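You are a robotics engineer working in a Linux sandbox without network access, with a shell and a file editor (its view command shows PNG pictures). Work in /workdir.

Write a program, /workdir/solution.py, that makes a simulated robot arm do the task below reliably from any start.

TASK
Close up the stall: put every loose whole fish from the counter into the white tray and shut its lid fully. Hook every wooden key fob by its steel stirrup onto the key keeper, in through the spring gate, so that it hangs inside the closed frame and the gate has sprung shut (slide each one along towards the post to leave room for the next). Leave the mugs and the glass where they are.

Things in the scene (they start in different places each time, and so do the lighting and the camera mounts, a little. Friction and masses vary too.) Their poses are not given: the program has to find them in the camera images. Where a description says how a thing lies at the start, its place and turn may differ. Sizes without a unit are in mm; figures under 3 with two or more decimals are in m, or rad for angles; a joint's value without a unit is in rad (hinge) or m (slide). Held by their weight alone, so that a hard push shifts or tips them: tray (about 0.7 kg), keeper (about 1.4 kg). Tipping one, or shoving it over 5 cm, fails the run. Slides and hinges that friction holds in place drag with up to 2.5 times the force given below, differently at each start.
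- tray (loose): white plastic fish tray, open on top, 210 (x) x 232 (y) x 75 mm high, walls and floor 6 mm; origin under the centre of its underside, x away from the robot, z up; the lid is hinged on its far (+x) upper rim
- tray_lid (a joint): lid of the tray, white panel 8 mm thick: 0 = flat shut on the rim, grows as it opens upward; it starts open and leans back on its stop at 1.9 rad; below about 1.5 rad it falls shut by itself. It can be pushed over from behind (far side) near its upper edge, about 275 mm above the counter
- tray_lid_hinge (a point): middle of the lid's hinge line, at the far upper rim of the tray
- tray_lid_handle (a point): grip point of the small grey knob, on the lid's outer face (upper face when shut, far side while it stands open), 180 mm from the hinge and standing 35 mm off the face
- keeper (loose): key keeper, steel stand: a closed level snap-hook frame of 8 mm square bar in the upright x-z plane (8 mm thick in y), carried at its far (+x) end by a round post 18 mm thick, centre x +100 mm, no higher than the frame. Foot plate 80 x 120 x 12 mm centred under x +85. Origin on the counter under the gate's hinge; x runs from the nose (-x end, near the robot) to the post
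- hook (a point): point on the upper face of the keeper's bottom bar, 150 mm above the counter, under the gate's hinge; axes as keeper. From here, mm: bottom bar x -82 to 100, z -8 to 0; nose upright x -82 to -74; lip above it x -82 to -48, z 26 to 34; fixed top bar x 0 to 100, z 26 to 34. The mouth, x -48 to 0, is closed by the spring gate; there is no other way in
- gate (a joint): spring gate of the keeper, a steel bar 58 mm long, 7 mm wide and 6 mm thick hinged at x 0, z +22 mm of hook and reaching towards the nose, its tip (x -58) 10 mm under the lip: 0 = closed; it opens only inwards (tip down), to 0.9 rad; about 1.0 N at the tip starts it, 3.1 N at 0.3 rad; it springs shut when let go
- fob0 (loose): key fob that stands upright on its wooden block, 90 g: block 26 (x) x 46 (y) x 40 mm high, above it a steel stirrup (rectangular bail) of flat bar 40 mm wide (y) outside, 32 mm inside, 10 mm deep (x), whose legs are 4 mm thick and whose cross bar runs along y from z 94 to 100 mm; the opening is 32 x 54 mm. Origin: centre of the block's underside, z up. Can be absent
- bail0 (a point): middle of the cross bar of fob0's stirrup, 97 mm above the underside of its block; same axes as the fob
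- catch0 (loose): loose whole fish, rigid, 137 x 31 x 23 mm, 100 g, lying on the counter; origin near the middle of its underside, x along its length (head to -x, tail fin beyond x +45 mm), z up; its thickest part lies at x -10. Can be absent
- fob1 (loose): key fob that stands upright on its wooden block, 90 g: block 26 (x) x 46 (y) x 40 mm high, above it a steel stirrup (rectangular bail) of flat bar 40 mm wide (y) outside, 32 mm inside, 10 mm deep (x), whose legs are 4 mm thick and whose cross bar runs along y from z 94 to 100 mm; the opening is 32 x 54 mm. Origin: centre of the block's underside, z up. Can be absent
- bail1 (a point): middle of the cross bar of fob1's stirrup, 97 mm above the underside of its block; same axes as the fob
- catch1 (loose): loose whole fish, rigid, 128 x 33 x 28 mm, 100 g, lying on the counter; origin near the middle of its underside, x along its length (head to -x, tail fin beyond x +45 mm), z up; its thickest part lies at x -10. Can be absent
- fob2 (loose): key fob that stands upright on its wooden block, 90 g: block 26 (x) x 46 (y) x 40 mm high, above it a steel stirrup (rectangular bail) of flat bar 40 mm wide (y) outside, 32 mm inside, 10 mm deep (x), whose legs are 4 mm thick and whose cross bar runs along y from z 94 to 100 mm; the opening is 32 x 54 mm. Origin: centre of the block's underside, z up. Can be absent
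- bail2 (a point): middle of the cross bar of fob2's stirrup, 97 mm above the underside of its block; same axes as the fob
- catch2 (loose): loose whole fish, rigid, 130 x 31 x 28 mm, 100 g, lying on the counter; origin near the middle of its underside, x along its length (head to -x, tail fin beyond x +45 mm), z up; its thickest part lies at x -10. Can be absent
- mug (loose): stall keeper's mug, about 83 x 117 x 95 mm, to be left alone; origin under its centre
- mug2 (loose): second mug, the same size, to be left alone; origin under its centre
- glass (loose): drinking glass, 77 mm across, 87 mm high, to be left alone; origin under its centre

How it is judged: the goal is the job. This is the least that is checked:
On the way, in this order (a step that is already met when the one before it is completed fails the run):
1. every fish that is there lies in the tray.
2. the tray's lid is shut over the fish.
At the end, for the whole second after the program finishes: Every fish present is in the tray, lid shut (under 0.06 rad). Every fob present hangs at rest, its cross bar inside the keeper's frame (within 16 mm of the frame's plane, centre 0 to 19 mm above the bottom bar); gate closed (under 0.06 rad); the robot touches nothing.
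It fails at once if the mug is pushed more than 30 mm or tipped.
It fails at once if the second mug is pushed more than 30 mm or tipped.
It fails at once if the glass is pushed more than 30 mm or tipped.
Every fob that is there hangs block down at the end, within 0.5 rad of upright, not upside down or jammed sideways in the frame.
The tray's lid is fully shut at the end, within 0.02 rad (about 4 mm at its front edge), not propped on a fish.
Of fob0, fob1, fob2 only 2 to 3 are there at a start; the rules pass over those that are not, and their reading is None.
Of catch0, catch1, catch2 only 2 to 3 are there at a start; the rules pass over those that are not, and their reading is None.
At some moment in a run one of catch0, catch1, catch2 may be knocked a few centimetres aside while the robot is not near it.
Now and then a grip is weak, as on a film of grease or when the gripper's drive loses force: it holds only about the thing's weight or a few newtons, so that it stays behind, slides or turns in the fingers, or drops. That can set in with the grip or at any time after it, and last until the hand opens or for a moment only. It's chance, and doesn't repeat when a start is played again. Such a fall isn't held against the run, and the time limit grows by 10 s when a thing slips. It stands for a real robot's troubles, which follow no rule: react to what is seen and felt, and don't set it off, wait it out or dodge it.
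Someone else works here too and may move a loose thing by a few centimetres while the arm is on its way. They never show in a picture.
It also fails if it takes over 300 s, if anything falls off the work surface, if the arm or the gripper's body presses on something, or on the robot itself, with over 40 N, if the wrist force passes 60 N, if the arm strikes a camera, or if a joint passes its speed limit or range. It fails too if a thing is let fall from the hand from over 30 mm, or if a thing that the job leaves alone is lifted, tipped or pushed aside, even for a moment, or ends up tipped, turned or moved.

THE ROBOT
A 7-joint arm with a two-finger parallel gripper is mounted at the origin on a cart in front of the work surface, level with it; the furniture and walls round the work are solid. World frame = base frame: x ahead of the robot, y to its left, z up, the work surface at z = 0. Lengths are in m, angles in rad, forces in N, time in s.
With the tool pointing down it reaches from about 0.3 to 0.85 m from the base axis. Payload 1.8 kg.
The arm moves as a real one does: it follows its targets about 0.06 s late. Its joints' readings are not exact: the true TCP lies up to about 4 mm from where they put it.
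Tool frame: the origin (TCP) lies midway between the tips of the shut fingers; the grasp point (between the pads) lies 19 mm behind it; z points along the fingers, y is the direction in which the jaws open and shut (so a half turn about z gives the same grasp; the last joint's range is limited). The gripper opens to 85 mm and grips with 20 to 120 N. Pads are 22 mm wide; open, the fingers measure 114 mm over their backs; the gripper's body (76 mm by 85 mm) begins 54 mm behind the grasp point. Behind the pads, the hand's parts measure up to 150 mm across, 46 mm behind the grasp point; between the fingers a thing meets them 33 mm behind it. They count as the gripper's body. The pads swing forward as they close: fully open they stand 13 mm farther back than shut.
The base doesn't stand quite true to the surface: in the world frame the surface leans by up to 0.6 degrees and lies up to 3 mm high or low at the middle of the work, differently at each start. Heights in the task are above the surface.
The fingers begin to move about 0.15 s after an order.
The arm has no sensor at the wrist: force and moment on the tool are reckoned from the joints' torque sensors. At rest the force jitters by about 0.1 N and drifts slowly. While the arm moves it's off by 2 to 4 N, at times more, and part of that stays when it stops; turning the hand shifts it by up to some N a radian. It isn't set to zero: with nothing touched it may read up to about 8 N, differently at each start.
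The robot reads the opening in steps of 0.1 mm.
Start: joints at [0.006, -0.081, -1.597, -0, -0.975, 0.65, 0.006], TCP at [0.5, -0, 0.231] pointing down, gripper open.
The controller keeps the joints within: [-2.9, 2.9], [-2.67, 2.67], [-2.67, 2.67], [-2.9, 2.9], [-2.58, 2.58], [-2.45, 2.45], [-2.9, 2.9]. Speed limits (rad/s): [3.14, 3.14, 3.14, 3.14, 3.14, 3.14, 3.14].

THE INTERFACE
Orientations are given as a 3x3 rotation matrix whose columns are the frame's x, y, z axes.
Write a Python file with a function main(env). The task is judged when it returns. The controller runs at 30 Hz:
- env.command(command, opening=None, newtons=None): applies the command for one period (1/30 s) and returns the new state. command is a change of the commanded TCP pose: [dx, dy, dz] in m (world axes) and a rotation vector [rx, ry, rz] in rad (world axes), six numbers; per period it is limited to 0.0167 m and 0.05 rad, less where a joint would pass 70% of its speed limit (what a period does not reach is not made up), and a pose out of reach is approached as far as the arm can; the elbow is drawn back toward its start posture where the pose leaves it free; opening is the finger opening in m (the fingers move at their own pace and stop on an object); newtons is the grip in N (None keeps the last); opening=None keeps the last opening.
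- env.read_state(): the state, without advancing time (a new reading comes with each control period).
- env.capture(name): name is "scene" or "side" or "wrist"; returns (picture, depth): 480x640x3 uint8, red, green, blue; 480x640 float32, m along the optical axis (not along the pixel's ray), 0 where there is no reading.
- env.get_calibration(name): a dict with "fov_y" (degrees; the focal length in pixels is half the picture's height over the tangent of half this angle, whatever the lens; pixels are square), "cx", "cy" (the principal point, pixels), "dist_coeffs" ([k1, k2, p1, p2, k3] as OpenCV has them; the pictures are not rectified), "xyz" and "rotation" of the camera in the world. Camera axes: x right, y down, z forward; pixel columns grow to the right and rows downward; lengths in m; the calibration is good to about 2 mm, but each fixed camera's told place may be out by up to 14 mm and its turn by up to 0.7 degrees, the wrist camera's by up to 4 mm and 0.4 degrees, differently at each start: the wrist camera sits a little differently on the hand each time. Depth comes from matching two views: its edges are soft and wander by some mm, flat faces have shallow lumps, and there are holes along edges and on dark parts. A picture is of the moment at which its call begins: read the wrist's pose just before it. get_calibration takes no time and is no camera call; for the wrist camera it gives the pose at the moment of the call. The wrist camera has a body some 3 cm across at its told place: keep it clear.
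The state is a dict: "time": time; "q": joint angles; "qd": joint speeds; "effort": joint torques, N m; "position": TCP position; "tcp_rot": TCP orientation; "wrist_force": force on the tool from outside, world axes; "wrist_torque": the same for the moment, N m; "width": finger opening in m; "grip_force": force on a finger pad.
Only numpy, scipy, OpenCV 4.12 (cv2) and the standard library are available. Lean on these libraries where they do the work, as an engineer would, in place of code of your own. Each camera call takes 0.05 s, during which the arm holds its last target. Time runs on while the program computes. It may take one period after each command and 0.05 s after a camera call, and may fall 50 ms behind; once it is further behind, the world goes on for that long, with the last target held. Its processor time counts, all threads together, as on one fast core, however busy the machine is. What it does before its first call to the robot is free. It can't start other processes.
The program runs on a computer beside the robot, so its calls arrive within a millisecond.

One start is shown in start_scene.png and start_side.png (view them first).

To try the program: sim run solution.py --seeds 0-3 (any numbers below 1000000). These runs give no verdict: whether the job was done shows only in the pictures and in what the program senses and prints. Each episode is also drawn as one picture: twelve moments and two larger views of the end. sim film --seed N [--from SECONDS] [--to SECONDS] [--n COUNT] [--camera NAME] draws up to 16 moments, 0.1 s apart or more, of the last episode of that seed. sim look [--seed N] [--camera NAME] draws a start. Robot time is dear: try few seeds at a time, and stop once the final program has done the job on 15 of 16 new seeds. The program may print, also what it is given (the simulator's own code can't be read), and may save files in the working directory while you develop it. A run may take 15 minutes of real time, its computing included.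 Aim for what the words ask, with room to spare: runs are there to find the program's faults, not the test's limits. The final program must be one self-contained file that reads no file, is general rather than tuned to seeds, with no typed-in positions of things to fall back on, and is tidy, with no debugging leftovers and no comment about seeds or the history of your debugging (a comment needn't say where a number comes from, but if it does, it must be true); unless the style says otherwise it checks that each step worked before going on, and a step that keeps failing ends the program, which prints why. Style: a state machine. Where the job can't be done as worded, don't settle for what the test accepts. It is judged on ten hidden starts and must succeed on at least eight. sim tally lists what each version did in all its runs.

View /workdir/start_scene.png

View /workdir/start_side.png

```bash
cd /workdir; ls -la; sim --help; sim run --help; sim film --help; sim look --help; nproc; python3 -c "import numpy,scipy,cv2;print(numpy.__version__,scipy.__version__,cv2.__version__)"; python3 -c "import matplotlib"
```

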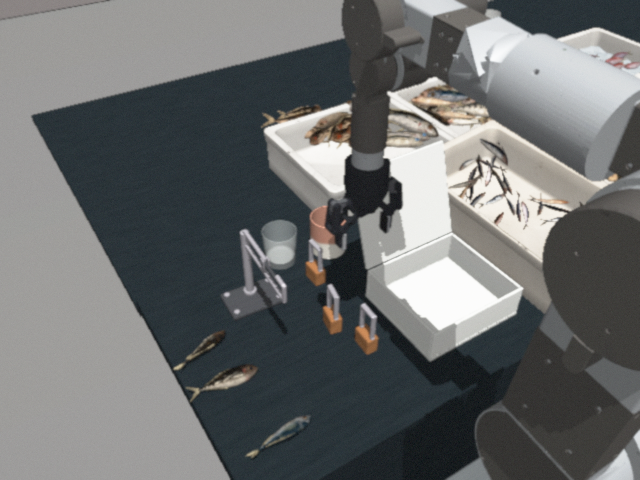

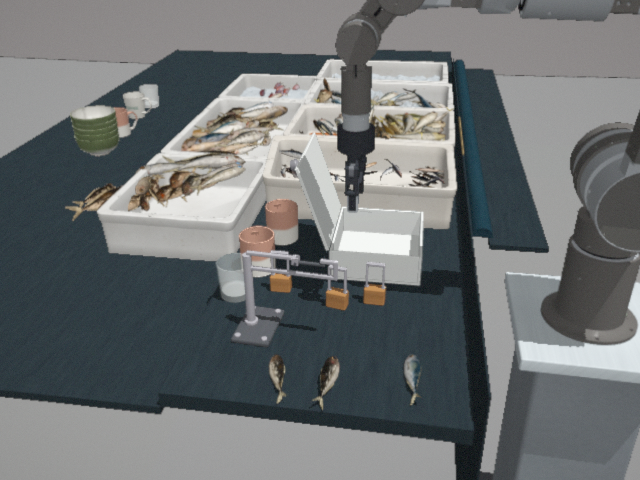

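```text
total 940
drwxr-xr-x  3 agent agent   4096 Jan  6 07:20 .
drwxr-xr-x 23 root  root    4096 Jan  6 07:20 ..
drwxr-xr-x  2 agent agent   4096 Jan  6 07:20 pics
-rw-r--r--  1 agent agent 476243 Jan  1  1970 start_scene.png
-rw-r--r--  1 agent agent 467500 Jan  1  1970 start_side.png
usage: sim [-h] {run,look,film,tally} ...

positional arguments:
  {run,look,film,tally}

options:
  -h, --help            show this help message and exit
usage: sim run [-h] [--seeds SEEDS] [--film] program

positional arguments:
  program

options:
  -h, --help     show this help message and exit
  --seeds SEEDS
  --film
usage: sim film [-h] [--seed SEED] [--from START] [--to STOP] [--n N]
                [--camera CAMERA]

options:
  -h, --help       show this help message and exit
  --seed SEED
  --from START
  --to STOP
  --n N
  --camera CAMERA
usage: sim look [-h] [--seed SEED] [--camera CAMERA]

options:
  -h, --help       show this help message and exit
  --seed SEED
  --camera CAMERA
4
2.3.5 1.16.1 4.12.0
Traceback (most recent call last):
  File "<string>", line 1, in <module>
    import matplotlib
ModuleNotFoundError: No module named 'matplotlib'
```

```bash
cd /workdir; for s in 1 2 3 4 5 6; do sim look --seed $s; done; sim look --seed 1 --camera wrist; ls pics; sim tally
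```

```text
picture: /workdir/pics/look_1.png
picture: /workdir/pics/look_2.png
picture: /workdir/pics/look_3.png
picture: /workdir/pics/look_4.png
picture: /workdir/pics/look_5.png
picture: /workdir/pics/look_6.png
picture: /workdir/pics/look_7.png
look_1.png
look_2.png
look_3.png
look_4.png
look_5.png
look_6.png
look_7.png
no runs yet
```

```bash
cd /workdir; python3 -c "
import cv2,numpy as np
I=[cv2.imread(f'pics/look_{i}.png') for i in range(1,8)]
print([i.shape for i in I])
cv2.imwrite('m.png',np.vstack([np.hstack(I[0:3]),np.hstack(I[3:6])]))"
```

View /workdir/m.png

View /workdir/pics/look_7.png

```text
[(480, 640, 3), (480, 640, 3), (480, 640, 3), (480, 640, 3), (480, 640, 3), (480, 640, 3), (480, 640, 3)]
```

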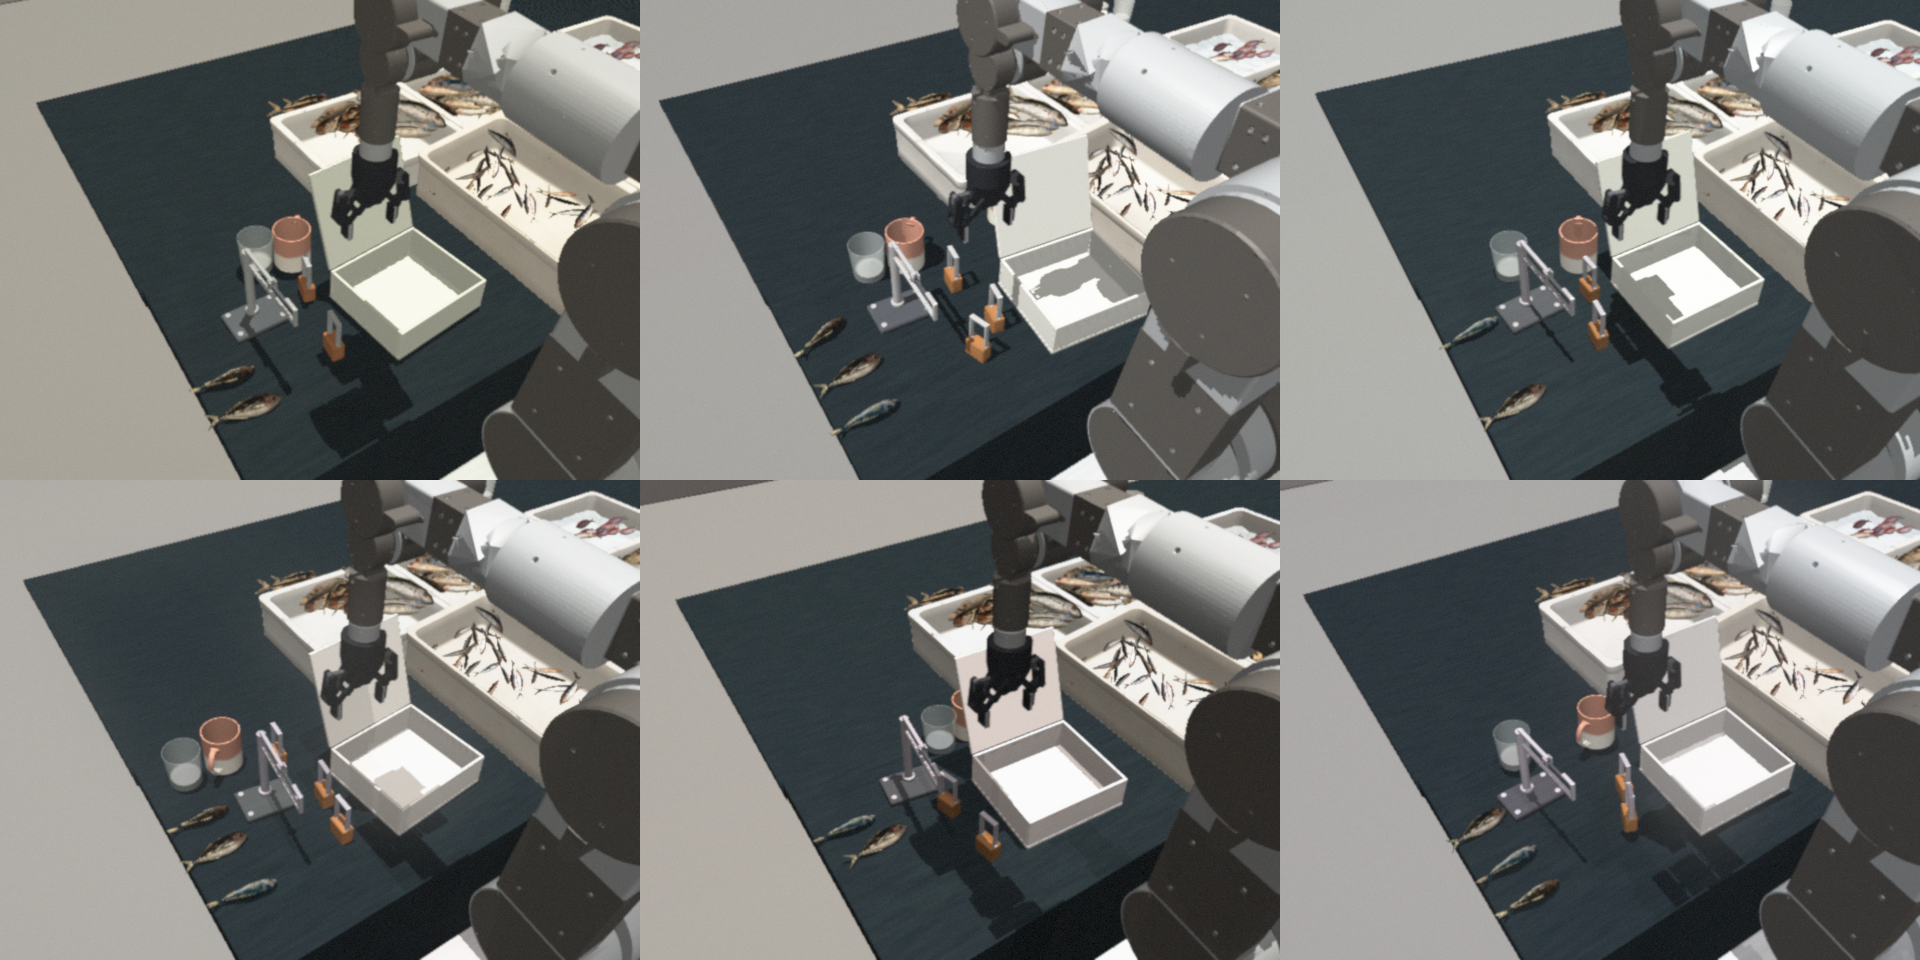

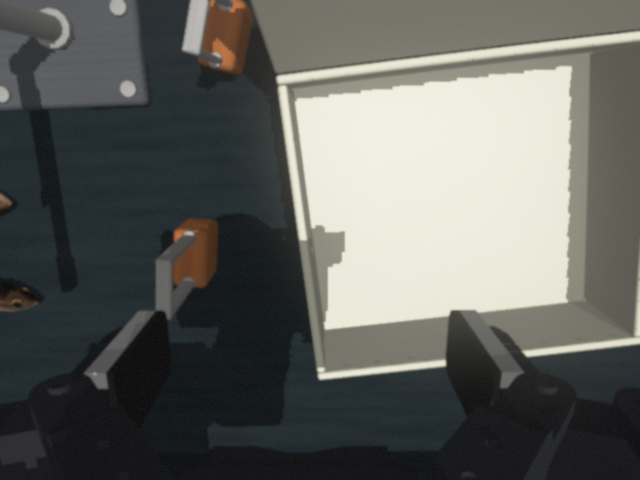

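```bash
cd /workdir; mkdir -p d; cat > ex1.py <<'E'
import numpy as np, pickle, time
from scipy.spatial.transform import Rotation as Ro
np.set_printoptions(precision=4,suppress=True)
def main(env):
    s=env.read_state(); print(s)
    for n in('scene','side','wrist'): print(n,env.get_calibration(n))
    P=[np.array(s['position']),np.array(s['tcp_rot'])]; R0=P[1].copy()
    shots=[]
    def shot(n):
        st=env.read_state();c=env.get_calibration(n);im,d=env.capture(n);shots.append(dict(n=n,st=st,c=c,im=im,d=d))
    def go(p,R=None,op=None,v=.25):
        R=P[1] if R is None else R
        dp=np.array(p)-P[0];dr=Ro.from_matrix(R@P[1].T).as_rotvec()
        n=int(max(np.linalg.norm(dp)/v,np.linalg.norm(dr)/.8)*30*1.5)+3
        u=np.linspace(0,1,n+1);u=u*u*(3-2*u)
        for k in np.diff(u): env.command(np.r_[dp*k,dr*k],op)
        P[0]=np.array(p,float);P[1]=R
        for i in range(12): s=env.command(np.zeros(6))
        print(round(s['time'],2),P[0],np.array(s['position'])-P[0],Ro.from_matrix(np.array(s['tcp_rot'])@R.T).as_rotvec(),np.array(s['q']),np.array(s['wrist_force']))
    Z=lambda a:Ro.from_euler('z',a).as_matrix()
    for n in('scene','side','wrist'): shot(n)
    go([.42,0,.33]);shot('wrist')
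    go([.42,.2,.33]);shot('wrist');shot('side');shot('scene')
    go([.42,.4,.28]);shot('wrist');shot('side');shot('scene')
    go([.42,.4,.15]);shot('wrist')
    go([.40,.22,.26]);shot('wrist')
    go([.45,.22,.24]);shot('wrist')
    go([.45,.1,.24],Z(np.pi/2)@R0);shot('wrist')
    go([.45,.1,.24],Z(-np.pi/2)@R0,);shot('wrist')
    go([.40,.22,.26],R0,op=.04);shot('wrist')
    go([.40,.0,.26],R0,op=0);go([.40,.0,.26],R0,op=0);shot('wrist');shot('side');shot('scene')
    pickle.dump(shots,open('d/ex1_%d.pkl'%int(time.time()*10%1e6),'wb'))
E
time sim run ex1.py --seeds 2; ls d pics
```

```text
seed 2: ran (26.37 s, 0.05 s of it while the program computed)
  peaks (forces smoothed over 0.04 s; joint_speed as a share of its limit): {'wrist_N': 2.24, 'joint_speed': 0.28}
  printed:
    {'time': 0.0, 'q': array([ 0.0062, -0.0757, -1.609 ,  0.0013, -0.9772,  0.6504,  0.0062]), 'qd': array([-0.0003,  0.0202, -0.032 ,  0.0039, -0.0111,  0.0075,  0.0001]), 'effort': array([ -0.1398, -35.7823,  39.047 ,  -2.0842,   2.4843,   0.069 ,
            -0.0158]), 'position': array([0.4937, 0.0005, 0.2222]), 'tcp_rot': array([[ 0.9998,  0.0001, -0.0193],
           [ 0.0001, -1.    ,  0.0012],
           [-0.0193, -0.0012, -0.9998]]), 'wrist_force': array([-0.216 , -0.1939, -4.0717]), 'wrist_torque': array([ 0.3193, -0.0364, -0.017 ]), 'grip_force': 0.0, 'width': 0.08542799999999999}
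    scene {'fov_y': 42.974485803723795, 'cx': 313.92273400024, 'cy': 242.52683020588307, 'dist_coeffs': array([0.0294, 0.    , 0.    , 0.    , 0.    ]), 'xyz': array([-0.1857,  0.4878,  0.9412]), 'rotation': array([[-0.5253, -0.5678,  0.6338],
           [-0.8508,  0.3608, -0.382 ],
           [-0.0118, -0.7399, -0.6726]])}
    side {'fov_y': 41.82851059608371, 'cx': 314.47553237906556, 'cy': 236.42936052759893, 'dist_coeffs': array([0.0663, 0.    , 0.    , 0.    , 0.    ]), 'xyz': array([0.3666, 1.1802, 0.809 ]), 'rotation': array([[-0.9818, -0.0666,  0.178 ],
           [-0.1876,  0.4885, -0.8522],
           [-0.0302, -0.87  , -0.492 ]])}
    wrist {'fov_y': 54.64605183214915, 'cx': 319.61637653350783, 'cy': 233.62831583695873, 'dist_coeffs': array([-0.0314,  0.    ,  0.    ,  0.    ,  0.    ]), 'xyz': array([ 0.5632, -0.0007,  0.3646]), 'rotation': array([[-0.    , -0.9597, -0.2811],
           [-1.    , -0.0005,  0.0016],
           [-0.0016,  0.2811, -0.9597]])}
    1.42 [0.42 0.   0.33] [ 0.0062 -0.0004  0.0098] [-0.001 -0.021  0.   ] [ 0.0063 -0.2872 -1.55    0.0002 -1.1153  0.7618  0.0062] [ 1.0693 -0.7609 -6.0264]
    3.17 [0.42 0.2  0.33] [ 0.0061 -0.0008  0.0086] [-0.0024 -0.0181  0.    ] [ 0.4445 -0.1629 -1.4551 -0.0006 -1.0602  0.7909  0.4442] [ 0.2879 -2.4946 -4.9854]
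    5.05 [0.42 0.4  0.28] [ 0.0061 -0.0003  0.0084] [-0.0025 -0.0185  0.0005] [ 0.759   0.1458 -1.2698 -0.0004 -0.9067  0.8208  0.7584] [-0.0544 -1.2595 -4.9701]
    6.47 [0.42 0.4  0.15] [ 0.0061 -0.0001  0.0093] [-0.0006 -0.0198  0.0005] [ 0.7589  0.1886 -1.4759  0.0001 -0.8384  0.638   0.7584] [-2.0615 -0.3956 -4.7856]
    8.28 [0.4  0.22 0.26] [ 0.0065 -0.0007  0.0094] [-0.0005 -0.0202 -0.0006] [ 0.5014 -0.1971 -1.6205  0.0002 -1.0418  0.6754  0.5019] [-0.545  -0.4107 -4.2044]
    9.13 [0.45 0.22 0.24] [ 0.0052 -0.001   0.0079] [-0.0028 -0.0156  0.    ] [ 0.4544 -0.0668 -1.5513  0.0001 -0.9792  0.682   0.4544] [-1.4841 -2.7617 -5.4933]
    12.62 [0.45 0.1  0.24] [ 0.0065 -0.0003  0.0096] [ 0.0197 -0.0023  0.0002] [ 0.2214 -0.1795 -1.6452  0.0001 -1.0246  0.6501 -1.3496] [ 0.0319  0.37   -4.0026]
    19.03 [0.45 0.1  0.24] [ 0.0064 -0.0006  0.0094] [-0.019   0.0003 -0.0004] [ 0.221  -0.1795 -1.6454  0.0001 -1.0252  0.6495  1.7921] [-1.7828 -0.3935 -4.2213]
    22.52 [0.4  0.22 0.26] [ 0.0061 -0.0007  0.009 ] [-0.0014 -0.0187 -0.0001] [ 0.5018 -0.196  -1.62    0.0001 -1.043   0.6752  0.5018] [-0.2777 -2.3238 -5.0738]
    24.37 [0.4  0.   0.26] [ 0.0063 -0.0007  0.0094] [-0.0011 -0.0197 -0.0003] [ 0.0059 -0.3546 -1.74    0.0001 -1.1153  0.6405  0.0061] [ 1.0252 -0.9297 -3.429 ]
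    24.87 [0.4  0.   0.26] [ 0.0063 -0.0007  0.0093] [-0.0011 -0.0198 -0.0003] [ 0.0059 -0.3546 -1.7401  0.0001 -1.1157  0.64    0.0061] [ 1.157  -2.0888 -2.872 ]
seed 2 drawn, picture: /workdir/pics/film_1_2.png
1 run
d:
ex1_202730.pkl

pics:
film_1_2.png
look_1.png
look_2.png
look_3.png
look_4.png
look_5.png
look_6.png
look_7.png

real	1m20.424s
user	0m0.053s
sys	0m0.016s
```

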